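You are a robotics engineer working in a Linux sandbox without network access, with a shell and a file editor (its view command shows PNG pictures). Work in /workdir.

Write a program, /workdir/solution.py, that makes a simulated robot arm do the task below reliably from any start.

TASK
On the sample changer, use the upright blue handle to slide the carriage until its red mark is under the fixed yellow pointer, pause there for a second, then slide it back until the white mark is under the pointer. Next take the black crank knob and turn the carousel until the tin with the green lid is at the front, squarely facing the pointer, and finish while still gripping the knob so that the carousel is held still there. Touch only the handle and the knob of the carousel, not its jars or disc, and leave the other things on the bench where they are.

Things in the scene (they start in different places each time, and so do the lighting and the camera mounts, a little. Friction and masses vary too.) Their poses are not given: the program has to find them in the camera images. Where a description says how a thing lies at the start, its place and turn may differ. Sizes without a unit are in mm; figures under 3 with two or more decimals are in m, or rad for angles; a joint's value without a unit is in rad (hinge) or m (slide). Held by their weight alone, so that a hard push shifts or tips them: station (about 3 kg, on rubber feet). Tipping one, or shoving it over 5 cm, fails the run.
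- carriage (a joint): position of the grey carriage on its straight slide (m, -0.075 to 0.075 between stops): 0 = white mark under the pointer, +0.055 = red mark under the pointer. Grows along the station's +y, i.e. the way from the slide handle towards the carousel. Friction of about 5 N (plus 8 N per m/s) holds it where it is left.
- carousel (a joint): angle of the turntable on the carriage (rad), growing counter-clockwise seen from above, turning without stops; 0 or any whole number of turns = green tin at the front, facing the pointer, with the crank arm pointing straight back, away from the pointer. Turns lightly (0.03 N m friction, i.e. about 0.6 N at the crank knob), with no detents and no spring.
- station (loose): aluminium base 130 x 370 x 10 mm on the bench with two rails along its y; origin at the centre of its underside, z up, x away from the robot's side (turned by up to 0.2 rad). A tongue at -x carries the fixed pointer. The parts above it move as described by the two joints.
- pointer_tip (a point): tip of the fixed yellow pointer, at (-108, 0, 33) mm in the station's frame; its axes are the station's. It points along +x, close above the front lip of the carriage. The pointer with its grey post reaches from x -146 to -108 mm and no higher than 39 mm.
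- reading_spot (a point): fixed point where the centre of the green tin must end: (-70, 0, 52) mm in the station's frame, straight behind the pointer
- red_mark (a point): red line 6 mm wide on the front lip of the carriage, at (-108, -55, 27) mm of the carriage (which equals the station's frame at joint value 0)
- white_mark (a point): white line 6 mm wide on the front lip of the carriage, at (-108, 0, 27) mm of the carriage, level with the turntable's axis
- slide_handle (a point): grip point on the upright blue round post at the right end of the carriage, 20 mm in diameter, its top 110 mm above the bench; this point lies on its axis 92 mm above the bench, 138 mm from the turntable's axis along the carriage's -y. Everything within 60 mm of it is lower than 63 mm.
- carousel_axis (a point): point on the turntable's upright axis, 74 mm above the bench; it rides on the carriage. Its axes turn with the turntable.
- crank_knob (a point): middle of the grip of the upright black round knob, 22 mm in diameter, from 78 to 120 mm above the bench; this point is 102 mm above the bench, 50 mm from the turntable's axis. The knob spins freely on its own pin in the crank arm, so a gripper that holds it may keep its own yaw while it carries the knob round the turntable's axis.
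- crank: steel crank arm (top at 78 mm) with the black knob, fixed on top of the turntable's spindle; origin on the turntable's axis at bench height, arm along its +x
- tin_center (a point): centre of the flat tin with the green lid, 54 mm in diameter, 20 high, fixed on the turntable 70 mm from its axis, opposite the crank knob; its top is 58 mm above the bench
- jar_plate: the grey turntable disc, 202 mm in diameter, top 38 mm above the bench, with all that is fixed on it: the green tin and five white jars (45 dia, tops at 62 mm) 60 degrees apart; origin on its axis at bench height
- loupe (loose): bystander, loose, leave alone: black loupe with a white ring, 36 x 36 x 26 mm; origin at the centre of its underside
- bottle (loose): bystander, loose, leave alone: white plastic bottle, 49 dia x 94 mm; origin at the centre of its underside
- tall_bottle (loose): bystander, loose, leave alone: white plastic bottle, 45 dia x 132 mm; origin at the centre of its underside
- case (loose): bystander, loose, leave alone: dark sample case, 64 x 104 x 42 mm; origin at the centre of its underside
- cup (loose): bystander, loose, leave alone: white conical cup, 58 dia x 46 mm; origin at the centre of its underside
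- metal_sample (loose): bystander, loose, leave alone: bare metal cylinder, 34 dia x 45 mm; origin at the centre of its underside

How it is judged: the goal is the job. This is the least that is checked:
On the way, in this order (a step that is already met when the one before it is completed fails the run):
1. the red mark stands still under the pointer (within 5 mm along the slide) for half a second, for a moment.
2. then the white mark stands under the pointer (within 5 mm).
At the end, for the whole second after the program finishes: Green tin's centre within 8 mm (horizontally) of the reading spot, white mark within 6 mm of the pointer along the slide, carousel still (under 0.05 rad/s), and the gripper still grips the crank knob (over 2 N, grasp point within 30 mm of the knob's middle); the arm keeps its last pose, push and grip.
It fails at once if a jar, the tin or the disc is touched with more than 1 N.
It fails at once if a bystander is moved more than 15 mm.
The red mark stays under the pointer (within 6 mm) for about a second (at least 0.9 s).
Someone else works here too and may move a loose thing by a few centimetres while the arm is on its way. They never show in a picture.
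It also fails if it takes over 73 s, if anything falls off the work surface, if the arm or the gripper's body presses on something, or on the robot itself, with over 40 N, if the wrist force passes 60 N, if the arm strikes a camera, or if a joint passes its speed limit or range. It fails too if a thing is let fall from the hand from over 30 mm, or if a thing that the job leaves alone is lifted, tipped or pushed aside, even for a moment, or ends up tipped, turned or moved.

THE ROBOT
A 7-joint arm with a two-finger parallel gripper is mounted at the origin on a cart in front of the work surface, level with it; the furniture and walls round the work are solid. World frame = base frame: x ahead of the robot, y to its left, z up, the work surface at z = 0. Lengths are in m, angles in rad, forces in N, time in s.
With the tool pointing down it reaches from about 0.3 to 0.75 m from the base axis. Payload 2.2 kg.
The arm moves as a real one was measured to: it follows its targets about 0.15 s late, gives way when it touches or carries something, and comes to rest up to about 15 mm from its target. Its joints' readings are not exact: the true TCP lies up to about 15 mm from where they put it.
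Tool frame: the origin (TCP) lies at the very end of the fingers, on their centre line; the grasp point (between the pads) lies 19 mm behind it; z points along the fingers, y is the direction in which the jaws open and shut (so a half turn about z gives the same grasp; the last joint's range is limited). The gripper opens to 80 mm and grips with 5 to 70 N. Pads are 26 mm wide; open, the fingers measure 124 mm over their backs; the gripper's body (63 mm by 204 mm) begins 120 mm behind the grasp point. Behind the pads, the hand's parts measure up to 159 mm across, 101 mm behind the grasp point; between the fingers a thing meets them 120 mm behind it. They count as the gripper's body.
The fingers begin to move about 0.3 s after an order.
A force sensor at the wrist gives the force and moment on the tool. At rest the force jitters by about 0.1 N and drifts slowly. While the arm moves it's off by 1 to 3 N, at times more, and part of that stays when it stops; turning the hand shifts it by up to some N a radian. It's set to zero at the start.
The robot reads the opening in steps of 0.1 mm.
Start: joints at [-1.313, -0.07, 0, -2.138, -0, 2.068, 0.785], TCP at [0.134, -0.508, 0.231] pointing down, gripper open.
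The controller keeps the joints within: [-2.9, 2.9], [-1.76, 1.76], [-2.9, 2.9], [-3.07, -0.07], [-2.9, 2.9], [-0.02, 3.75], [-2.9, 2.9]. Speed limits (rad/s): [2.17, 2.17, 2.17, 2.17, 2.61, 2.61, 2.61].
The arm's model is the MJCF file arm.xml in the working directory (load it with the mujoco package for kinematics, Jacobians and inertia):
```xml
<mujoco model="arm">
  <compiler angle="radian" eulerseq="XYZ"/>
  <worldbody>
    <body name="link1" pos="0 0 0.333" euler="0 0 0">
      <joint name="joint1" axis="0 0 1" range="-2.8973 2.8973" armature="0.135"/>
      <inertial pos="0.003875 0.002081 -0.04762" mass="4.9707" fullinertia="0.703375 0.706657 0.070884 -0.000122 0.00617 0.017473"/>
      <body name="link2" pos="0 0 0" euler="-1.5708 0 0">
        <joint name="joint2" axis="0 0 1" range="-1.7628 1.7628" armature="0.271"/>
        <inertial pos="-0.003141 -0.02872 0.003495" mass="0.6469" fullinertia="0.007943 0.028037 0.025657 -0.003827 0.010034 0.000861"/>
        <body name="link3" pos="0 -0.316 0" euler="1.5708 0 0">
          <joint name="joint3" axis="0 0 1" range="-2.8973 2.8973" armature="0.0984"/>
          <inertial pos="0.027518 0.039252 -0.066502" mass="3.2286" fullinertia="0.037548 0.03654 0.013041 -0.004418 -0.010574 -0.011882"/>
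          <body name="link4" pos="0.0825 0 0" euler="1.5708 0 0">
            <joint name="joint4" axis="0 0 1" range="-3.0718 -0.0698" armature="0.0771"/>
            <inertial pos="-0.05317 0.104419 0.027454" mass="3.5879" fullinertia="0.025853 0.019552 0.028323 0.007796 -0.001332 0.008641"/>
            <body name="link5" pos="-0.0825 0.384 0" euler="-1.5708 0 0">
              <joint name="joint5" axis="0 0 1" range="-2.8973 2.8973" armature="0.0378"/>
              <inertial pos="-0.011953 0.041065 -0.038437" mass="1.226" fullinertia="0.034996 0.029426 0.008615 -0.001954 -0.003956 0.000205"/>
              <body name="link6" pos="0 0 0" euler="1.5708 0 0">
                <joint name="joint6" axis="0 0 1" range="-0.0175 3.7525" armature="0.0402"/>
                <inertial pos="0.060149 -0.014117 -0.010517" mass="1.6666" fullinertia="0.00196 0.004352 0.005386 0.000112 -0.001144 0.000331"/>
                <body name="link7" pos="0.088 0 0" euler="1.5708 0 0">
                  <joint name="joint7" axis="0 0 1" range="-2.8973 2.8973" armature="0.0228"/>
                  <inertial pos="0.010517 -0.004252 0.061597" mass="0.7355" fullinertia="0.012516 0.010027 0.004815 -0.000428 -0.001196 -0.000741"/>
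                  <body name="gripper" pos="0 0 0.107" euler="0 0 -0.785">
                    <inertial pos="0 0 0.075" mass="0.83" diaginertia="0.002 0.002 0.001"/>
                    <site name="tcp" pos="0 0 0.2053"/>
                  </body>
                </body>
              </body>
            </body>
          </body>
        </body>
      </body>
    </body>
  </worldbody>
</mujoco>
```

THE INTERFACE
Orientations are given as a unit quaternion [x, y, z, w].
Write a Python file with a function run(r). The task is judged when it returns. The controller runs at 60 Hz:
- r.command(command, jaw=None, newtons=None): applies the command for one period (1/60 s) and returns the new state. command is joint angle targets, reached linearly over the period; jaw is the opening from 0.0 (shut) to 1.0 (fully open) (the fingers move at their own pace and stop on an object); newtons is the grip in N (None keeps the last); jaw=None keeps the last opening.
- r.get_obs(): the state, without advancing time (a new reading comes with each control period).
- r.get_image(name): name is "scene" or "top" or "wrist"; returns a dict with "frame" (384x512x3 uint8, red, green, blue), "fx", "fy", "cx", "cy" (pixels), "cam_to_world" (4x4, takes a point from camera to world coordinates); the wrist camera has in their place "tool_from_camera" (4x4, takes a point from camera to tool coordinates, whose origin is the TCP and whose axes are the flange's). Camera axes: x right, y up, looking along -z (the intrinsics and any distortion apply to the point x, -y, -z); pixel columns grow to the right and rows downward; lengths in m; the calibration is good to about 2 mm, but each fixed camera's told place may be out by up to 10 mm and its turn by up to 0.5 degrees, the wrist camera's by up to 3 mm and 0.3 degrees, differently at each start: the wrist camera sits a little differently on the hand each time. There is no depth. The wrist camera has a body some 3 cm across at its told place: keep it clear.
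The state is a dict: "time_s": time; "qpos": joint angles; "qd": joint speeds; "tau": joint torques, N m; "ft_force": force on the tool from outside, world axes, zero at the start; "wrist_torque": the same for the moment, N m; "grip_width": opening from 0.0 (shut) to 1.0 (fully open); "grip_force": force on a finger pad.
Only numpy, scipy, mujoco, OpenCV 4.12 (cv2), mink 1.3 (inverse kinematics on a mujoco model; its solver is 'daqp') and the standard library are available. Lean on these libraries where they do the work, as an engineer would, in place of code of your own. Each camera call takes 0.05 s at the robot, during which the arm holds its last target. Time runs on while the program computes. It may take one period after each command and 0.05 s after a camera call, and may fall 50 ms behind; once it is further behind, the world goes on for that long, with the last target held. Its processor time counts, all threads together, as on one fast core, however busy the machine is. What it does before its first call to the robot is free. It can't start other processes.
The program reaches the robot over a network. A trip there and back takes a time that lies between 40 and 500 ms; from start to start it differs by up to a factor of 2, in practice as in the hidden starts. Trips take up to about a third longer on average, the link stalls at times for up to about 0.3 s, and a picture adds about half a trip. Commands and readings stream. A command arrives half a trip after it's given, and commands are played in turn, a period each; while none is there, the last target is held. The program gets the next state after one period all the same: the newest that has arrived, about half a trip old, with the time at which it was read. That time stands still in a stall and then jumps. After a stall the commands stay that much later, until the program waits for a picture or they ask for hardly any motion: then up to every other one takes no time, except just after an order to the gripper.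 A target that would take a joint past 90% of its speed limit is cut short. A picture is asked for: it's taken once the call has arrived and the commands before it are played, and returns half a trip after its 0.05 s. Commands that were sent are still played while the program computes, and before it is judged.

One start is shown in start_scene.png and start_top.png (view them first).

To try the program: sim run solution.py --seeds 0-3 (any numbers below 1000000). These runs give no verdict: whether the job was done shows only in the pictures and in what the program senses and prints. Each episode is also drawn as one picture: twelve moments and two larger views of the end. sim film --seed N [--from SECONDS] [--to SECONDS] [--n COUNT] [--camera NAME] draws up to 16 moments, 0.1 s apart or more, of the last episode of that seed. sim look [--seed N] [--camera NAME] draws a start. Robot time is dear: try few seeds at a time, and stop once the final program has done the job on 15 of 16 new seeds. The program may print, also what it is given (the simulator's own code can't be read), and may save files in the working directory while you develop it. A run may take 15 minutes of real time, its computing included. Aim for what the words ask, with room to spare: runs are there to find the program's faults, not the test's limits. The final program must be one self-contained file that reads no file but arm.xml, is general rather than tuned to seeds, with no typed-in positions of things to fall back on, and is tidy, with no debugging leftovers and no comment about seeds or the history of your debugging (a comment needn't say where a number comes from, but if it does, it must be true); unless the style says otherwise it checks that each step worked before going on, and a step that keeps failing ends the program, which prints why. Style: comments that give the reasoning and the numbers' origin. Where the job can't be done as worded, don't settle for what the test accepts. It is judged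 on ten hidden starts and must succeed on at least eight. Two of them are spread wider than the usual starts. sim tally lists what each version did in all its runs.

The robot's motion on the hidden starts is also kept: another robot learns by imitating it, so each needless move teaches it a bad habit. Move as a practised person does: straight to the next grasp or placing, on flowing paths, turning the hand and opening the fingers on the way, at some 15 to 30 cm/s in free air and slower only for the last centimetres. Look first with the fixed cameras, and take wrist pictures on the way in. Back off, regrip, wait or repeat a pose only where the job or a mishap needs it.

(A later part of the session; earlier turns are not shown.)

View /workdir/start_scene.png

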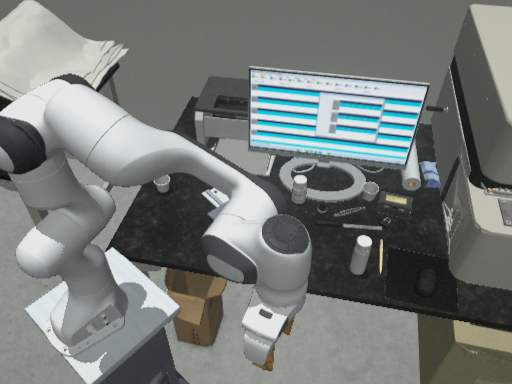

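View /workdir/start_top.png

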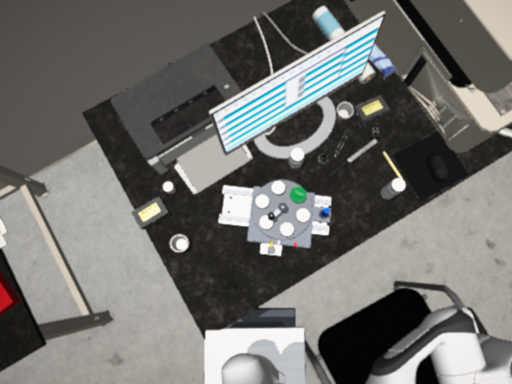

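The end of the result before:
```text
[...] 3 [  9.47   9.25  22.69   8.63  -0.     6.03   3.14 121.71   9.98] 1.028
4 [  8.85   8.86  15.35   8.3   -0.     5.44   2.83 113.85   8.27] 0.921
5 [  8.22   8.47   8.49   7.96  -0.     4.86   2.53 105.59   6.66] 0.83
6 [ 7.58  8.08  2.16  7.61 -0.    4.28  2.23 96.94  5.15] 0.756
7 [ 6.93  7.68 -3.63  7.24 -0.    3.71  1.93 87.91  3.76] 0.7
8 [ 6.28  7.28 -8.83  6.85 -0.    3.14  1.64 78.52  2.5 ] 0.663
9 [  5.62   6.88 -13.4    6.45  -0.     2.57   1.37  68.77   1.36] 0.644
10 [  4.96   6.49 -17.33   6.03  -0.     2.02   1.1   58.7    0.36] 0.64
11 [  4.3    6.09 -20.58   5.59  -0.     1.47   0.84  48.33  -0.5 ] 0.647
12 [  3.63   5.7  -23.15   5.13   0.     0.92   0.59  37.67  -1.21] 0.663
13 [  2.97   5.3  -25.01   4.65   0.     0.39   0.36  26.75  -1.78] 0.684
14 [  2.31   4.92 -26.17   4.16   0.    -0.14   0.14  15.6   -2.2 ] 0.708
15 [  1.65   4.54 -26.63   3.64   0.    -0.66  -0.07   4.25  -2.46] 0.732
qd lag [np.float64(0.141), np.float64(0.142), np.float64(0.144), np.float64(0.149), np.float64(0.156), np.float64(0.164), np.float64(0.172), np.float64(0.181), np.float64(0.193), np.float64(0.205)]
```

```bash
cd /workdir; cat > dev/meas.py <<'E'
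import pickle,glob,numpy as np,sys,cv2
sys.path.insert(0,'dev')
from explore import *
from scipy.optimize import least_squares
from scipy.ndimage import map_coordinates as mc
np.set_printoptions(precision=4,suppress=True,linewidth=220)
def proj(c,T,P):
    p=(P-T[:3,3])@T[:3,:3];return np.stack([c['cx']-c['fx']*p[...,0]/p[...,2],c['cy']+c['fy']*p[...,1]/p[...,2]],-1)
def W(x,P): return P@(R.from_rotvec([x[4],x[5],0])*R.from_rotvec([0,0,x[3]])).as_matrix().T+x[:3]
def jar(x,k):a=x[6]+np.asarray(k)*np.pi/3;return np.stack([.07*np.cos(a),.07*np.sin(a),0*a+.062],-1)
F=sorted(glob.glob('dev/ex_*.pkl'))
picks=[(0,0,-1.7,{1:(653,346),2:(607,112),4:(224,191),5:(290,417)},(304,559),(647,686)),(1,0,1.5,{1:(355,91),2:(386,327),4:(760,305),5:(750,70)},(335,441),(647,660)),
(0,3,-1.7,{1:(716,445),2:(672,213),4:(281,294),5:(346,516)},(356,645),None),(1,3,1.5,{1:(393,189),2:(424,426),4:(808,405),5:(801,163)},(366,530),None)]
out=[]
for fi,wi,th,js,red,blue in picks:
    log,ims=pickle.load(open(F[fi],'rb'));n,c,o,k=[i for i in ims if i[0]=='wrist'][1+wi]
    P,M,_=fk(o['qpos']);T=np.eye(4);T[:3,:3]=M;T[:3,3]=P;T=T@c['tool_from_camera']
    px=lambda p:(np.array(p)+.5)/3-.5+[20,0]
    def res(x):
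        r=[(proj(c,T,W(x,jar(x,list(js))))-px(list(js.values()))).ravel(),proj(c,T,W(x,np.array([-.108,-.055,.027])))-px(red)]
        if blue:r.append(proj(c,T,W(x,np.array([0,-.138,.108])))-px(blue))
        return np.r_[np.hstack(r),x[4:6]/.01]
    x=least_squares(res,[.5,-.15,0,0,0,0,th]).x;print(x,res(x).round(1))
    g=c['frame'].mean(2);K=np.repeat(list(js),40);a=np.tile(np.arange(40)*np.pi/20,4);N=np.c_[np.cos(a),np.sin(a),0*a];x=np.r_[x,.0225]
    for it in range(2):
        u=proj(c,T,W(x,jar(x,K)+x[7]*N));nn=proj(c,T,W(x,jar(x,K)+.03*N))-u;nn/=np.linalg.norm(nn,axis=1)[:,None]
        s=np.arange(-3,3.01,.1);S=u[:,None]+s[:,None]*nn[:,None];pr=mc(g,[S[...,1],S[...,0]]);e=u+s[np.gradient(pr,axis=1).argmin(1)][:,None]*nn
        x=least_squares(lambda x:np.r_[((proj(c,T,W(x,jar(x,K)+x[7]*N))-e)*nn).sum(1),res(x)[8:]],x,loss='cauchy',f_scale=.4).x
    print(x,res(x).round(1))
    row=[]
    for z in (.026,.033,.08):
        X,Y=np.meshgrid(np.arange(-160,110,.5)/1e3,np.arange(120,-170,-.5)/1e3);u=proj(c,T,W(x,np.stack([X,Y,0*X+z],-1))).astype('f4')
        im=cv2.remap(c['frame'],u[...,0],u[...,1],cv2.INTER_CUBIC);im[::40,::4]=(0,255,255);im[::4,::40]=(0,255,255);im[240,::2]=im[::2,320]=(255,0,255);row.append(im)
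    out.append(np.hstack(row))
cv2.imwrite('dev/a.png',np.vstack([out[0],out[3]])[...,::-1])
E
python dev/meas.py
```

View /workdir/dev/a.png

```text
[ 0.5299 -0.2389  0.0073  0.0984 -0.0098  0.0043 -1.8723] [ 0.2  0.4  0.1  0.3 -1.1  0.   0.1  0.4  0.7 -1.5  0.2  0.1 -1.   0.4]
[ 0.5294 -0.2402  0.0064  0.1005 -0.0308  0.0095 -1.8715  0.0218] [-0.   0.2 -0.2  0.7 -0.4  0.6  0.   0.6  0.4 -0.5 -0.1 -0.3 -3.1  0.9]
[ 0.5277 -0.1296  0.0054 -0.1834 -0.0074  0.0046  1.4154] [-0.5 -0.1  0.1  0.7 -0.5  1.4  0.1 -0.8  0.5 -1.2  0.4 -0.1 -0.7  0.5]
[ 0.5273 -0.1306  0.0049 -0.1835 -0.0292  0.0116  1.4184  0.0218] [-0.   0.3  0.1  0.5 -0.4  0.8 -0.1 -0.8  0.1 -0.7  0.  -0.6 -2.9  1.2]
[ 0.5303 -0.2379  0.0074  0.1064 -0.0073  0.0064 -1.8779] [ 0.   0.6  0.1 -0.1 -0.7 -0.2  0.1  0.6  0.7 -1.1 -0.7  0.6]
[ 0.5301 -0.2397  0.0069  0.1023 -0.0326  0.0108 -1.8723  0.0218] [ 0.2  0.7  0.2  0.3  0.1  0.3  0.1  0.9  0.  -0.  -3.3  1.1]
[ 0.5287 -0.1281  0.0069 -0.1714 -0.005   0.0078  1.4086] [-0.8 -0.2 -0.2  0.6 -0.1  0.4  0.2  0.   1.  -1.  -0.5  0.8]
[ 0.5291 -0.1294  0.0065 -0.1666 -0.0229 -0.0002  1.4017  0.0217] [-0.   0.3 -0.   0.7 -0.1  0.9  0.2  0.5  2.1 -0.  -2.3 -0. ]
```

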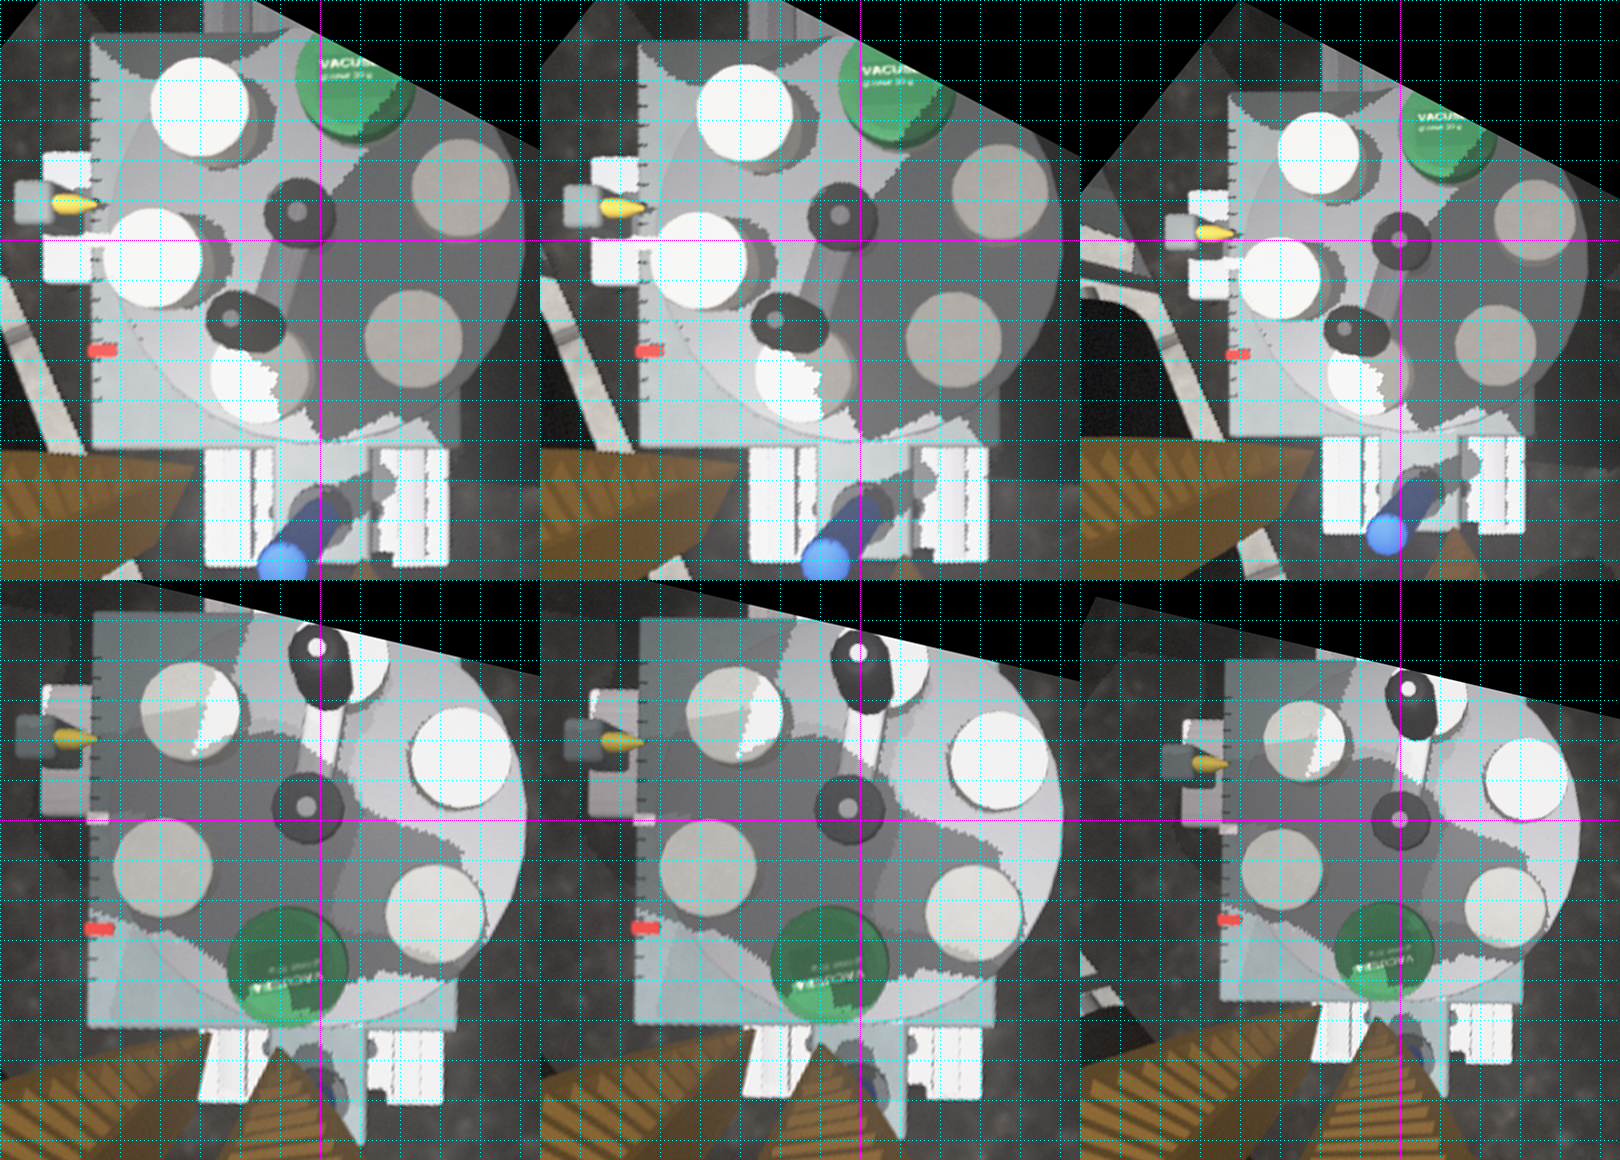

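```bash
cd /workdir; cat > dev/fric.py <<'E'
import pickle,glob,numpy as np,sys,mujoco
sys.path.insert(0,'dev')
from explore import *
from scipy.ndimage import gaussian_filter1d as gf
for f in sorted(glob.glob(sys.argv[1])):
    log,ims=pickle.load(open(f,'rb'))[:2];QD=np.array([l[1]['qd'] for l in log]);A=gf(QD,2,axis=0,order=1)*60;TF=[]
    free=np.array([l[1]['grip_force']<1 for l in log])
    for l,a in zip(log,A):
        o=l[1];d.qpos[:]=o['qpos'];d.qvel[:]=o['qd'];d.qacc[:]=a;mujoco.mj_inverse(m,d);TF.append(o['tau']-d.qfrc_inverse)
    TF=np.array(TF)
    for j in range(7):
        p=TF[free&(QD[:,j]>.015),j];n=TF[free&(QD[:,j]<-.015),j]
        print(j,'%5.2f %5.2f |'%(np.median(p) if len(p) else np.nan,np.median(n) if len(n) else np.nan),end=' ')
    print()
E
python dev/fric.py 'dev/ex_*.pkl'
cat > solution.py <<'E'
"""Sample changer: slide to the red mark, pause, slide back to the white mark,
then crank the green tin to the front and hold it there.

The top camera finds the station roughly. Each wrist picture then fits the
station's outline to the image edges. That places the station relative to the
hand, so the errors of the joint readings cancel, and it reads the slide and the
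carousel straight off the pointer. Units are m, rad, N and s.
"""
from dataclasses import dataclass, replace
from itertools import product

import cv2
import mink
import mujoco
import numpy as np
from scipy.interpolate import BPoly
from scipy.optimize import least_squares
from scipy.spatial.transform import Rotation

cv2.setNumThreads(1)  # the time of all threads is charged, so more gain nothing

# ---- The station, from the task's description (carriage frame) ----
HANDLE = np.array([0.0, -0.138, 0.092])
HANDLE_RADIUS = 0.010
RED_MARK = np.array([-0.108, -0.055, 0.027])
SLIDE_AT_RED, SLIDE_AT_WHITE, SLIDE_STOP = 0.055, 0.0, 0.075
POINTER_Z = 0.033
CRANK_RADIUS, KNOB_RADIUS = 0.050, 0.011
RING_RADIUS, JAR_TOP = 0.070, 0.062
TIN_RADIUS, TIN_TOP = 0.027, 0.058
DISC_RADIUS, DISC_TOP = 0.101, 0.038
# 6 mm above the knob's middle, which keeps the fingertips 11 mm over the crank arm.
KNOB_GRASP_Z = 0.108

# ---- The station, measured in rectified wrist pictures ----
PLATE_FRONT, PLATE_HALF_WIDTH, PLATE_TOP = -0.114, 0.1035, 0.026
JAR_RIM_RADIUS = 0.0218
HUB_RADIUS, HUB_TOP = 0.015, 0.080
POINTER_MIDDLE_X = -0.120

# ---- Colours as OpenCV HSV ranges, set round values sampled from pictures ----
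GREEN = ((55, 90, 40), (85, 255, 255))
BLUE = ((100, 130, 50), (125, 255, 255))
RED = ((170, 70, 70), (8, 255, 255))
YELLOW = ((20, 80, 70), (36, 255, 255))
FINGER_ORANGE = ((8, 80, 25), (26, 255, 255))

# ---- The arm ----
DT = 1 / 60
UP = np.array([0.0, 0.0, 1.0])
GRASP_DEPTH, JAW_SPAN = 0.019, 0.080  # from the robot's description
# The arm acts as springs and dampers at the joints plus one at the flange. These
# round gains agree with fits to logged torques (joint 5 hardly moved in the logs).
JOINT_STIFFNESS = np.diag([40.0, 30, 50, 25, 35, 25, 10])
JOINT_DAMPING = np.diag([4.0, 6, 5, 5, 3, 2, 1])
FLANGE_STIFFNESS = np.diag([750.0] * 3 + [15.0] * 3)
FLANGE_DAMPING = np.diag([37.0] * 3 + [2.0] * 3)
# Logged torque beyond the rigid-body model: the part that flips with a joint's
# direction (rounded down, as too much would overshoot) and the part that doesn't.
JOINT_FRICTION = np.array([0.6, 1.0, 0.7, 0.85, 0.4, 0.8, 0.43])
JOINT_BIAS = np.array([0.1, -1.6, 0.1, 0.8, 0.0, 0.05, 0.05])

# ---- Choices ----
# Hand yaw relative to the station. From here the wrist camera sees the pointer
# past the fingers at both marks and at the end of the turn.
HAND_YAW = np.radians(75)
HOVER_Z = 0.175        # grasp point; the fingertips then clear the knob by 36 mm
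JAW_READY = 0.70       # 56 mm: 17 mm of play on each side of the knob
GRIP_NEWTONS = 30.0    # several times the slide's 5 N of friction
SLIDE_PUSH = 4.0       # a little under that friction, so the slide stops short, not long
BUMP_NEWTONS = 8.0     # well over the force sensor's 1 to 3 N of error in motion
MARK_TOLERANCE = 0.002  # 5 mm are allowed
TIN_TOLERANCE = 0.003   # 8 mm are allowed
TRIES = 4


class StepFailed(Exception):
    """A step that can't be completed; the message says why."""


def about_z(angle):
    c, s = np.cos(angle), np.sin(angle)
    return np.array([[c, -s, 0], [s, c, 0], [0, 0, 1]])


def heading(angle):
    """Horizontal unit vector(s) at the given angle(s)."""
    return np.stack([np.cos(angle), np.sin(angle), np.zeros_like(angle)], axis=-1)


def wrap(angle):
    return (angle + np.pi) % (2 * np.pi) - np.pi


def bezier(*points):
    return BPoly(np.array(points)[:, None], [0, 1])


@dataclass
class Station:
    """The carriage's frame in the world, and the values of the two joints."""
    origin: np.ndarray  # on the turntable's axis, at bench height
    yaw: float
    turn: float
    slide: float
    tilt: tuple = (0.0, 0.0)  # apparent only: it absorbs the camera's own tilt error

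    @property
    def rotation(self):
        return Rotation.from_rotvec([*self.tilt, 0]).as_matrix() @ about_z(self.yaw)

    @property
    def rail(self):
        return heading(self.yaw + np.pi / 2)

    def to_world(self, points):
        return points @ self.rotation.T + self.origin

    def to_local(self, points):
        return (points - self.origin) @ self.rotation

    def handle(self):
        return self.to_world(HANDLE)

    def knob(self):
        return self.to_world(CRANK_RADIUS * heading(self.turn) + KNOB_GRASP_Z * UP)

    def tin_error(self):
        """Distance of the tin's centre from the reading spot."""
        tin = -RING_RADIUS * heading(self.turn)
        return np.hypot(tin[0] + RING_RADIUS, tin[1] + self.slide)


# ------------------------------------------------------------------ vision

class Picture:
    """A camera frame with its pinhole model and its pose in the world."""

    def __init__(self, shot, pose):
        self.rgb = np.ascontiguousarray(shot["frame"])
        self.hsv = cv2.cvtColor(self.rgb, cv2.COLOR_RGB2HSV)
        self.focal = np.array([shot["fx"], shot["fy"]])
        self.centre = np.array([shot["cx"], shot["cy"]])
        self.axes = pose[:3, :3] * [1, -1, -1]  # right, down, forward
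        self.eye = pose[:3, 3]

    def project(self, points):
        local = (points - self.eye) @ self.axes
        return self.centre + self.focal * local[..., :2] / local[..., 2:]

    def on_plane(self, pixel, point, normal=UP):
        ray = self.axes @ np.r_[(pixel - self.centre) / self.focal, 1]
        return self.eye + ray * ((point - self.eye) @ normal) / (ray @ normal)

    def mask(self, colour):
        low, high = colour
        if low[0] > high[0]:  # red wraps round the hue circle
            return self.mask((low, (180, *high[1:]))) | self.mask(((0, *low[1:]), high))
        return cv2.inRange(self.hsv, low, high)

    def blobs(self, colour, min_pixels, point, normal=UP):
        """Centres of the patches of a colour, cast on a plane, largest first."""
        _, _, stats, centres = cv2.connectedComponentsWithStats(self.mask(colour))
        areas = stats[1:, cv2.CC_STAT_AREA]
        return [self.on_plane(centres[1 + i], point, normal)
                for i in np.argsort(-areas) if areas[i] >= min_pixels]


def find_station(picture):
    """Rough Station from the top picture, or None.

    Other things share each colour, so take the four patches that best keep the
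    station's own distances.
    """
    span = (RED_MARK - HANDLE)[:2]
    tins = picture.blobs(GREEN, 60, TIN_TOP * UP)
    pointers = picture.blobs(YELLOW, 3, POINTER_Z * UP)
    handles = picture.blobs(BLUE, 12, 0.085 * UP)  # top and side show: below its top
    best, best_misfit = None, 0.025  # some 8 pixels, summed over three distances
    for handle, mark in product(handles, picture.blobs(RED, 3, RED_MARK[2] * UP)):
        seen = (mark - handle)[:2]
        span_misfit = abs(np.linalg.norm(seen) - np.linalg.norm(span))
        if span_misfit > best_misfit:
            continue
        yaw = wrap(np.arctan2(seen[1], seen[0]) - np.arctan2(span[1], span[0]))
        axes = about_z(yaw)
        origin = mark - axes @ RED_MARK
        for tin, pointer in product(tins, pointers):
            tin, pointer = (tin - origin) @ axes, (pointer - origin) @ axes
            misfit = (span_misfit + abs(np.hypot(*tin[:2]) - RING_RADIUS)
                      + abs(pointer[0] - POINTER_MIDDLE_X))
            if misfit < best_misfit and abs(pointer[1]) < SLIDE_STOP + 0.015:
                best_misfit = misfit
                best = Station(origin, yaw, np.arctan2(-tin[1], -tin[0]), -pointer[1])
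    return best


BRIGHT, DARK, VIVID = range(3)  # how a part differs from what lies round it


class Outline:
    """Points on the station's edges as seen from `eye`, with outward normals."""

    def __init__(self, station, eye):
        eye = station.to_local(eye)
        self.turn = station.turn
        parts = []

        def add(points, normals, look, turns=False):
            count = len(points)
            parts.append((points, np.broadcast_to(normals, (count, 3)),
                          np.full(count, look), np.full(count, turns)))

        def rim(centre, radius, count, look, far_side_only=False):
            normals = heading(np.linspace(0, 2 * np.pi, count, endpoint=False))
            if far_side_only:  # on the near side the wall merges with the top
                normals = normals[normals @ (eye - centre) < radius + 0.02]
            add(centre + radius * normals, normals, look, turns=True)

        def post(centre, radius, heights, look, turns):
            sight = eye - centre
            graze = np.arccos(radius / max(np.hypot(*sight[:2]), radius))
            for side in (-graze, graze):
                normal = heading(np.arctan2(sight[1], sight[0]) + side)
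                add(centre + radius * normal + heights[:, None] * UP, normal, look, turns)

        for place in (0, 1, 2, 4, 5):  # the tin has place 3, opposite the knob
            centre = RING_RADIUS * heading(self.turn + place * np.pi / 3)
            rim(centre + JAR_TOP * UP, JAR_RIM_RADIUS, 28, BRIGHT)
        rim(-RING_RADIUS * heading(self.turn) + TIN_TOP * UP, TIN_RADIUS, 48, VIVID, True)
        rim(HUB_TOP * UP, HUB_RADIUS, 20, DARK, True)
        post(HANDLE * [1, 1, 0], HANDLE_RADIUS, np.linspace(0.055, 0.105, 8), VIVID, False)
        post(CRANK_RADIUS * heading(self.turn), KNOB_RADIUS,
             np.linspace(0.092, 0.110, 4), DARK, True)
        # The disc's back and the plate's front corners stand out against the bench.
        back = heading(np.linspace(-0.7, 0.7, 16))
        add(DISC_RADIUS * back + DISC_TOP * UP, back, BRIGHT)
        for side in (-1, 1):
            corner = np.array([PLATE_FRONT, side * PLATE_HALF_WIDTH, PLATE_TOP])
            add(corner + np.outer(np.linspace(0.004, 0.1, 16), [0, -side, 0]), [-1, 0, 0], BRIGHT)
            add(corner + np.outer(np.linspace(0.004, 0.04, 8), [1, 0, 0]), [0, side, 0], BRIGHT)
            add(RED_MARK + np.linspace([-0.005, side * 0.003, 0], [0.003, side * 0.003, 0], 4),
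                [0, side, 0], VIVID)
        self.points, self.normals, self.look, self.turns = map(np.concatenate, zip(*parts))

    def place(self, station, outward=0.0):
        points = self.points + outward * self.normals
        points[self.turns] = points[self.turns] @ about_z(station.turn - self.turn).T
        return station.to_world(points)


def sample(image, pixels):
    """Bilinear samples at a 2-D array of pixels; zero outside the image."""
    return cv2.remap(image, pixels.astype(np.float32), None, cv2.INTER_LINEAR)


class WristPicture(Picture):
    """Fits the Outline to edges: hard shadows defeat brightness thresholds."""

    def __init__(self, shot, pose):
        super().__init__(shot, pose)
        # Square roots even out the contrast of lit and shaded edges.
        bright = np.sqrt(cv2.cvtColor(self.rgb, cv2.COLOR_RGB2GRAY) / np.float32(255))
        vivid = self.hsv[..., 1] / np.float32(255) * bright
        self.layers = cv2.merge([bright, -bright, vivid])
        # The fingers are the orange patches that reach the bottom of the picture.
        count, labels = cv2.connectedComponents(self.mask(FINGER_ORANGE))
        is_free = np.ones(count, np.uint8)
        is_free[labels[-1]] = 0
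        is_free[0] = 1
        self.free = cv2.erode(is_free[labels], np.ones((9, 9), np.uint8), borderValue=0)

    def draw(self, outline, station):
        """The outline's pixels and unit normals in the image."""
        pixels = self.project(outline.place(station))
        normals = self.project(outline.place(station, 0.001)) - pixels
        return pixels, normals / np.linalg.norm(normals, axis=1, keepdims=True)

    def search(self, guess, reach, yaws, turns):
        """The best of a grid of poses round the guess, by contrast across the outline."""
        blurred = cv2.GaussianBlur(self.layers, (0, 0), 1.5)
        steps = np.arange(-reach, reach + 0.001, 0.004)  # about the blurred edges' width
        shifts = np.array([(x, y, 0.0) for x in steps for y in steps])
        outline = Outline(guess, self.eye)
        look = outline.look[None, ::2, None]  # every other point is enough here
        best, best_score = guess, -np.inf
        for yaw, turn in product(yaws, turns):
            station = replace(guess, yaw=guess.yaw + yaw, turn=guess.turn + turn)
            across = 2 * self.draw(outline, station)[1][::2]
            pixels = self.project(outline.place(station)[::2] + shifts[:, None])
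            contrast = sample(blurred, pixels - across) - sample(blurred, pixels + across)
            contrast = np.take_along_axis(contrast, look, axis=2)[..., 0]
            # Clipped, so that many agreeing edges beat a few strong ones.
            score = (np.clip(contrast, -0.03, 0.08) * sample(self.free, pixels)).sum(axis=1)
            if score.max() > best_score:
                best_score = score.max()
                best = replace(station, origin=guess.origin + shifts[score.argmax()])
        return best

    def refine(self, start):
        """Snap the outline to edges. Returns the Station and the share that fits."""
        outline = Outline(start, self.eye)
        rows = np.arange(len(outline.look))

        def unpack(x):
            return Station(x[:3], x[3], x[4], start.slide, tuple(x[5:]))

        def residuals(x):
            gaps = ((self.project(outline.place(unpack(x))) - edges) * normals).sum(axis=1)
            return gaps[found]

        def cost_terms(x):
            gaps = residuals(x)  # Cauchy loss on the edges alone, not on the prior
            return np.r_[np.sign(gaps) * np.sqrt(np.log1p((gaps / 0.7) ** 2)), (x - prior) / spread]

        x = np.r_[start.origin, start.yaw, start.turn, start.tilt]
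        # A weak prior that only matters for what the view leaves open.
        prior, spread = np.r_[x[:5], 0, 0], np.array([0.01, 0.01, 0.01, 0.05, 0.1, 0.01, 0.01])
        for window in (6, 3, 2):  # pixels to each side of the outline
            pixels, normals = self.draw(outline, unpack(x))
            offsets = np.arange(-window - 0.8, window + 0.9, 0.2)
            profiles = sample(self.layers, pixels[:, None] + offsets[:, None] * normals[:, None])
            profiles = profiles[rows, :, outline.look]
            drops = profiles[:, :-8] - profiles[:, 8:]  # over 1.6 pixels
            edges = pixels + offsets[4:-4][drops.argmax(axis=1), None] * normals
            visible = sample(self.free, pixels[None])[0] > 0
            found = visible & (drops.max(axis=1) > 0.015)
            x = least_squares(cost_terms, x, x_scale=spread, ftol=1e-3, max_nfev=10).x
        # The floor of 100 points keeps a sliver of the outline from passing as a fit.
        return unpack(x), np.sum(np.abs(residuals(x)) < 1.0) / max(visible.sum(), 100)

    def locate(self, guess):
        """The Station near the guess, or None. The wide searches cost time, so they
        only follow a poor fit, as when someone has moved the station."""
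        for reach, yaws, turns in ((0.020, [0], [0]),
                                   (0.072, np.linspace(-0.24, 0.24, 9), [0]),
                                   (0.020, [0], np.linspace(-0.5, 0.5, 17))):
            station, share = self.refine(self.search(guess, reach, yaws, turns))
            if share > 0.6:
                return station
        return None

    def read_slide(self, station):
        """The slide's value from the pointer's place along the carriage, or None.

        The cone's whole patch is used, since a jar may hide its tip and the mark.
        """
        level = station.to_world(POINTER_Z * UP)
        for patch in self.blobs(YELLOW, 20, level, station.rotation[:, 2]):
            x, y, _ = station.to_local(patch)
            flanks = self.project(patch + np.outer([-0.004, 0.004], station.rail))
            if (abs(x - POINTER_MIDDLE_X) < 0.012 and abs(y) < SLIDE_STOP + 0.005
                    and sample(self.free, flanks[None]).all()):
                return -y
        return None


# ------------------------------------------------------------------ motion

class Arm:
    """Moves the grasp point along paths, with the hand pointing down."""

    def __init__(self, robot):
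        self.model = mujoco.MjModel.from_xml_path("arm.xml")
        self.data = mujoco.MjData(self.model)
        self.flange = self.model.body("gripper").id
        self.plan = mink.Configuration(self.model)
        self.hand_task = mink.FrameTask("tcp", "site", position_cost=1.0, orientation_cost=0.3)
        # Keeping joint 3 at zero (elbow upright) uses up the spare degree of freedom.
        self.elbow_task = mink.PostureTask(self.model, cost=[0, 0, 0.1, 0, 0, 0, 0])
        self.elbow_task.set_target(np.zeros(7))
        self.limits = [mink.ConfigurationLimit(self.model)]

        self.robot = robot
        self.state = robot.get_obs()
        self.plan.update(np.array(self.state["qpos"]))
        tool = self.tool_pose()
        self.aim, self.yaw = self.position(), np.arctan2(tool[1, 0], tool[0, 0])
        self.speed = np.zeros(7)    # planned joint speeds
        self.rubbing = np.zeros(7)  # direction of each joint's friction, -1 to 1
        self.push = np.zeros(3)     # force that the hand is to exert
        self.jaw = self.state["grip_width"]

    def tool_pose(self):
        self.data.qpos[:] = self.state["qpos"]
        mujoco.mj_kinematics(self.model, self.data)
        site, pose = self.data.site("tcp"), np.eye(4)
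        pose[:3, :3], pose[:3, 3] = site.xmat.reshape(3, 3), site.xpos
        return pose

    def position(self):
        """The grasp point according to the joint readings."""
        return (self.tool_pose() @ [0, 0, -GRASP_DEPTH, 1])[:3]

    def is_still(self):
        return np.abs(self.state["qd"]).max() < 0.03

    def step(self):
        """One control period towards self.aim and self.yaw.

        The arm is soft, so the target leads the plan by the stretch its springs
        need to overcome damping, friction and the load.
        """
        down = mink.SO3.from_matrix(about_z(self.yaw) * [1, -1, -1])
        self.hand_task.set_target(
            mink.SE3.from_rotation_and_translation(down, self.aim - GRASP_DEPTH * UP))
        speed = mink.solve_ik(self.plan, [self.hand_task, self.elbow_task], DT, "daqp",
                              damping=1e-4, limits=self.limits)
        self.plan.integrate_inplace(speed, DT)
        self.speed += 0.5 * (speed - self.speed)
        # Friction reverses over a few mrad of travel, so the targets don't jump.
        self.rubbing = np.clip(self.rubbing + np.clip(speed * DT / 0.002, -0.2, 0.2), -1, 1)

        jacobian = np.zeros((6, 7))
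        mujoco.mj_jacBody(self.model, self.plan.data, jacobian[:3], jacobian[3:], self.flange)
        lever = self.aim - self.plan.data.xpos[self.flange]
        torque = ((JOINT_DAMPING + jacobian.T @ FLANGE_DAMPING @ jacobian) @ self.speed
                  + JOINT_FRICTION * self.rubbing + JOINT_BIAS
                  + jacobian.T @ np.r_[self.push, np.cross(lever, self.push)])
        lead = np.linalg.solve(JOINT_STIFFNESS + jacobian.T @ FLANGE_STIFFNESS @ jacobian, torque)
        self.state = self.robot.command(self.plan.q + lead, jaw=self.jaw, newtons=GRIP_NEWTONS)

    def follow(self, path, speed, yaw=None, push=None, guarded=False):
        """Follow path(0..1) with minimum jerk at about the given mean speed.

        A guarded move stops, and returns False, if the fingers land on something.
        """
        length = np.linalg.norm(np.diff(path(np.linspace(0, 1, 20)), axis=0), axis=1).sum()
        start_yaw = self.yaw
        turn = 0.0 if yaw is None else yaw - start_yaw
        # 0.3 s to get going. A mean of 1 rad/s peaks at 1.9, under joint 7's 2.61.
        ticks = round(max(0.3 + length / speed, abs(turn) / 1.0) / DT)
        unloaded = self.state["ft_force"][2]
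        for t in np.arange(1, ticks + 1) / ticks:
            s = t ** 3 * (10 - 15 * t + 6 * t ** 2)
            self.aim, self.yaw = path(s), start_yaw + s * turn
            if push is not None:
                self.push += 0.15 * (push - self.push)
            self.step()
            if guarded and self.state["ft_force"][2] - unloaded > BUMP_NEWTONS:
                return False
        return True

    def wait(self, seconds, until=lambda: False):
        """Hold the aim and ease off any push. True as soon as `until` is met."""
        for _ in range(round(seconds / DT)):
            if until():
                return True
            self.push *= 0.85
            self.step()
        return until()

    def creep_to(self, goal, direction):
        """Lean on along `direction` until the hand is level with the goal."""
        start = self.aim
        for _ in range(round(2.5 / DT)):
            short = (goal - self.position()) @ direction
            # 20 mm more stretch is some 10 N: a jam rather than friction.
            if short < 0.0005 or np.linalg.norm(self.aim - start) > 0.020:
                return
            read_at = self.state["time_s"]
            self.step()
            # Stale readings, or ones from the move still playing, would overshoot.
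            if self.state["time_s"] > read_at and np.abs(self.state["qd"]).max() < 0.06:
                self.aim = self.aim + direction * np.clip(2.5 * short, 0.003, 0.012) * DT

    def holds(self, radius):
        """Whether a post of this radius is squeezed between the pads."""
        return (self.state["grip_force"] > GRIP_NEWTONS / 2
                and abs(self.state["grip_width"] * JAW_SPAN - 2 * radius) < 0.005)

    def close(self, radius):
        self.jaw = 0.0
        return self.wait(2.0, until=lambda: self.holds(radius))

    def release(self):
        self.jaw = JAW_READY
        # At 36 mm the pads are clear; the fingers open the rest on the way.
        if not self.wait(2.5, until=lambda: self.state["grip_width"] * JAW_SPAN > 0.036):
            raise StepFailed("the gripper does not open")

    def wrist_picture(self):
        # At rest the picture and the joint readings agree despite the network's delay.
        self.wait(1.0, until=self.is_still)
        shot = self.robot.get_image("wrist")
        self.state = self.robot.get_obs()
        return WristPicture(shot, self.tool_pose() @ np.asarray(shot["tool_from_camera"]))


# ------------------------------------------------------------------ the job

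class Job:
    def __init__(self, robot):
        self.robot = robot
        self.arm = Arm(robot)
        self.station = None

    def survey(self):
        shot = self.robot.get_image("top")
        return find_station(Picture(shot, np.asarray(shot["cam_to_world"])))

    def find(self):
        for _ in range(TRIES):
            self.station = self.survey()
            if self.station:
                return
        raise StepFailed("the top camera does not show the sample changer")

    def look(self, need_pointer=False):
        """Update the station from a wrist picture."""
        for _ in range(TRIES):
            picture = self.arm.wrist_picture()
            station = picture.locate(self.station)
            if station is None:
                continue
            slide = picture.read_slide(station)
            self.station = station if slide is None else replace(station, slide=slide)
            if slide is not None or not need_pointer:
                return
        raise StepFailed("the wrist camera does not show the "
                         + ("pointer" if station else "sample changer"))

    def grasp(self, name, place_of, radius):
        """Grip an upright post from above; place_of(station) is its grasp point."""
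        arm = self.arm
        for _ in range(TRIES):
            above = np.r_[place_of(self.station)[:2], self.station.origin[2] + HOVER_Z]
            # From low down, rise first: the other post may stand in the way.
            rise = np.r_[arm.aim[:2], above[2]]
            via = [rise, rise] if arm.aim[2] < above[2] - 0.02 else []
            arm.jaw = JAW_READY
            arm.follow(bezier(arm.aim, *via, above), 0.20, yaw=self.station.yaw + HAND_YAW)
            self.look()

            # Any sideways correction is made early, while still above the post.
            goal = place_of(self.station)
            over = np.r_[goal[:2], arm.aim[2]]
            if not arm.follow(bezier(arm.aim, over, over, goal), 0.12,
                              yaw=self.station.yaw + HAND_YAW, guarded=True):
                print(f"The fingers met something above the {name}; looking again.")
                continue

            # The station may have been moved meanwhile. Within 7 mm the post is well
            # inside the 26 mm pads, and the arm gives way as they close.
            self.look()
            if np.linalg.norm((place_of(self.station) - arm.position())[:2]) > 0.007:
                print(f"The {name} is not between the fingers; approaching again.")
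                continue
            if arm.close(radius):
                return
            print(f"The fingers missed the {name}; approaching again.")
            arm.release()
        raise StepFailed(f"could not grip the {name}")

    def slide_to(self, value, name):
        """With the handle in hand, bring a mark under the pointer and check it."""
        arm = self.arm
        for _ in range(TRIES):
            station, start = self.station, arm.position()
            travel = (value - station.slide) * station.rail
            direction = travel / np.linalg.norm(travel)
            arm.follow(bezier(arm.aim, start + travel), 0.09, push=SLIDE_PUSH * direction)
            arm.creep_to(start + travel, direction)
            moved = (arm.position() - start) @ station.rail
            self.station = replace(station, origin=station.origin + moved * station.rail)
            self.look(need_pointer=True)
            if abs(self.station.slide - value) < MARK_TOLERANCE:
                return
            if not arm.holds(HANDLE_RADIUS):
                print("The handle slipped; gripping it again.")
                arm.release()
                self.grasp("handle", Station.handle, HANDLE_RADIUS)
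        raise StepFailed(f"the {name} mark stays "
                         f"{1000 * abs(self.station.slide - value):.1f} mm from the pointer")

    def crank_to_front(self):
        """With the knob in hand, carry it the short way round to the back and check."""
        arm = self.arm
        for _ in range(TRIES):
            station, start = self.station, arm.position()
            turn = wrap(station.turn)
            # The circle is hung on the hand's own position, so errors in the station's
            # place can't become a side force that would drag the carriage along.
            axis = start - CRANK_RADIUS * heading(station.yaw + turn)
            slack = arm.aim - start

            def arc(s):
                return (axis + CRANK_RADIUS * heading(station.yaw + (1 - s) * turn)
                        + np.multiply.outer((1 - s) ** 4, slack))

            arm.follow(arc, 0.07)
            arm.creep_to(arc(1.0), -np.sign(turn) * station.rail)
            crank = station.to_local(arm.position() - axis + station.origin)
            self.station = replace(station, turn=np.arctan2(crank[1], crank[0]))
            self.look(need_pointer=True)
            if not arm.holds(KNOB_RADIUS):
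                print("The knob slipped; gripping it again.")
                arm.release()
                self.grasp("knob", Station.knob, KNOB_RADIUS)
            elif RING_RADIUS * abs(wrap(self.station.turn)) < TIN_TOLERANCE:
                return
        raise StepFailed(f"the tin stays {1000 * self.station.tin_error():.1f} mm from its spot")

    def do(self):
        self.find()
        self.grasp("handle", Station.handle, HANDLE_RADIUS)
        self.slide_to(SLIDE_AT_RED, "red")
        self.arm.wait(1.0)
        self.slide_to(SLIDE_AT_WHITE, "white")
        self.arm.wait(0.1)
        self.arm.release()
        self.grasp("knob", Station.knob, KNOB_RADIUS)
        self.look()
        self.crank_to_front()
        print(f"Done: white mark {1000 * abs(self.station.slide):.1f} mm from the pointer, "
              f"tin {1000 * self.station.tin_error():.1f} mm from the reading spot.")


def run(r):
    try:
        Job(r).do()
    except StepFailed as reason:
        print(f"Stopped: {reason}.")
E
cat > dev/vis.py <<'E'
import pickle,glob,sys,time,cv2,numpy as np
sys.path[:0]=['.','dev']
import solution as S
from explore import fk
np.set_printoptions(precision=4,suppress=True,linewidth=220)
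def wp(c,o):
    P,M,_=fk(o['qpos']);T=np.eye(4);T[:3,:3]=M;T[:3,3]=P;return S.WristPicture(c,T@c['tool_from_camera'])
def overlay(p,s,k=1):
    im=p.rgb.copy();im[p.free==0]//=2;im=cv2.resize(im,None,fx=k,fy=k,interpolation=cv2.INTER_CUBIC)
    if s:
        for u in p.draw(S.Outline(s,p.eye),s)[0]:cv2.circle(im,tuple(np.round((u+.5)*k-.5).astype(int).tolist()),1 if k>1 else 0,(255,0,255),-1)
    return im
if __name__=='__main__':
  out=[]
  for f in sorted(glob.glob('dev/ex_*.pkl')):
    log,ims=pickle.load(open(f,'rb'));top=ims[0][1];s0=S.find_station(S.Picture(top,top['cam_to_world']));print(s0)
    for n,c,o,k in ims[2:]:
        if n!='wrist':continue
        t=time.process_time();p=wp(c,o);s,sh=p.refine(p.search(s0,.02,[0],[0]));sl=p.read_slide(s)
        print(s.origin,np.r_[s.yaw,s.turn,s.tilt,sh],sl,round(time.process_time()-t,3));out.append(overlay(p,s))
  cv2.imwrite('dev/a.png',np.vstack([np.hstack(out[i:i+3]) for i in range(0,12,3)])[...,::-1])
  for f in sorted(glob.glob('dev/tops/*.png')):
    s=S.find_station(S.Picture({**top,'frame':cv2.imread(f)[...,::-1]},top['cam_to_world']));print(f,s and np.r_[s.origin-s.slide*s.rail,s.yaw,s.turn,s.slide])
E
python dev/vis.py
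```

View /workdir/dev/a.png

```text
0  0.91 -0.58 | 1 -0.61 -3.24 | 2  0.85 -0.36 | 3  1.61 -0.22 | 4   nan   nan | 5  0.92 -0.89 | 6  0.49 -0.45 | 
0  0.83 -0.64 | 1 -0.50 -2.87 | 2  0.78 -0.42 | 3  1.57 -0.28 | 4   nan   nan | 5  0.88 -0.91 | 6  0.50 -0.46 | 
Station(origin=array([ 0.5269, -0.2154, -0.    ]), yaw=np.float64(0.1205079416770749), turn=np.float64(-1.9233514032692172), slide=np.float64(-0.017151505452777837), tilt=(0.0, 0.0))
[ 0.5288 -0.24    0.006 ] [ 0.1024 -1.8751 -0.0275  0.0168  0.9124] -0.016261759139518658 0.025
[ 0.5291 -0.2397  0.006 ] [ 0.1034 -1.8747 -0.0278  0.016   0.9198] -0.016359106253055263 0.019
[ 0.5307 -0.2395  0.0073] [ 0.1001 -1.8737 -0.024   0.0151  0.9257] -0.015753931447789703 0.02
[ 0.5296 -0.2395  0.0062] [ 0.1033 -1.8751 -0.0284  0.0176  0.912 ] -0.016198361134080984 0.017
[ 0.5324 -0.2389  0.0093] [ 0.1013 -1.8737 -0.0265  0.0094  0.9668] -0.015546159405640374 0.018
[ 0.532  -0.2386  0.0085] [ 0.0952 -1.8773 -0.0099  0.0101  0.8148] None 0.02
Station(origin=array([ 0.5256, -0.1115, -0.    ]), yaw=np.float64(-0.15917446766353427), turn=np.float64(1.450223621846946), slide=np.float64(-0.03851706903018669), tilt=(0.0, 0.0))
[ 0.527  -0.1305  0.0047] [-0.1795  1.4158 -0.0258  0.0155  0.8862] -0.03776159712591188 0.02
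[ 0.5272 -0.1299  0.0048] [-0.1769  1.4141 -0.0254  0.0172  0.9112] -0.03788222842037508 0.019
[ 0.5294 -0.1294  0.0078] [-0.18    1.4168 -0.0222  0.0097  0.9   ] -0.03734272654103016 0.019
[ 0.5282 -0.1294  0.006 ] [-0.1768  1.4132 -0.0218  0.0131  0.8674] -0.03776390308132315 0.02
[ 0.5312 -0.1292  0.0107] [-0.1825  1.4174 -0.0278  0.0052  0.9009] -0.03705373095052311 0.019
[ 0.5318 -0.1285  0.0096] [-0.1856  1.4189 -0.0105 -0.0046  0.8594] -0.035843615621556524 0.017
dev/tops/10.png [ 0.5035 -0.0113 -0.     -0.0734 -2.6896 -0.0206]
dev/tops/11.png [ 0.481  -0.1089 -0.     -0.1914 -1.0991 -0.0607]
dev/tops/12.png [ 0.4909 -0.0151 -0.     -0.1544  1.8176 -0.0467]
dev/tops/13.png [ 0.549  -0.065  -0.     -0.0694 -0.9961 -0.0641]
dev/tops/14.png [ 0.5079 -0.1968 -0.      0.1113 -1.9394 -0.0166]
dev/tops/15.png [ 0.5317 -0.0734 -0.     -0.1592  1.4502 -0.0385]
dev/tops/16.png [ 0.5028 -0.1478 -0.      0.101  -1.6987 -0.0306]
dev/tops/17.png [ 0.5383 -0.1692 -0.     -0.0446  2.5968 -0.0559]
dev/tops/18.png [ 0.5183 -0.0695 -0.     -0.1545 -2.8693 -0.0155]
dev/tops/19.png [ 0.4992 -0.1053 -0.     -0.1442 -2.1279 -0.0497]
dev/tops/20.png [ 0.5038 -0.1197 -0.      0.0235  1.0689 -0.0445]
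dev/tops/21.png [ 0.499  -0.0898 -0.     -0.1849 -0.7807 -0.0323]
dev/tops/22.png [ 0.5035 -0.0931 -0.     -0.0135  1.7688 -0.0404]
dev/tops/23.png [ 0.5203 -0.0894 -0.     -0.1888 -1.4072 -0.0317]
dev/tops/24.png [ 0.5445 -0.082  -0.      0.0061 -2.8372 -0.0379]
dev/tops/25.png [ 0.5262 -0.1292 -0.      0.0662 -1.8568 -0.0289]
dev/tops/26.png [ 0.4903 -0.1734 -0.      0.0917 -2.95   -0.0239]
dev/tops/27.png [ 0.5169 -0.1134 -0.     -0.095  -1.7272 -0.0166]
dev/tops/28.png [ 0.5216 -0.0261 -0.      0.2101  2.3539 -0.063 ]
dev/tops/29.png [ 0.5167 -0.1674 -0.     -0.0946  0.8141 -0.0587]
dev/tops/30.png [ 0.5315 -0.0344 -0.      0.0275 -1.3773 -0.024 ]
dev/tops/31.png [ 0.5366 -0.1671 -0.     -0.0073  0.9097 -0.0296]
dev/tops/32.png [ 0.526  -0.0565 -0.     -0.078  -1.9444 -0.0473]
dev/tops/33.png [ 0.5207 -0.1456 -0.     -0.0778  2.4295 -0.0368]
```

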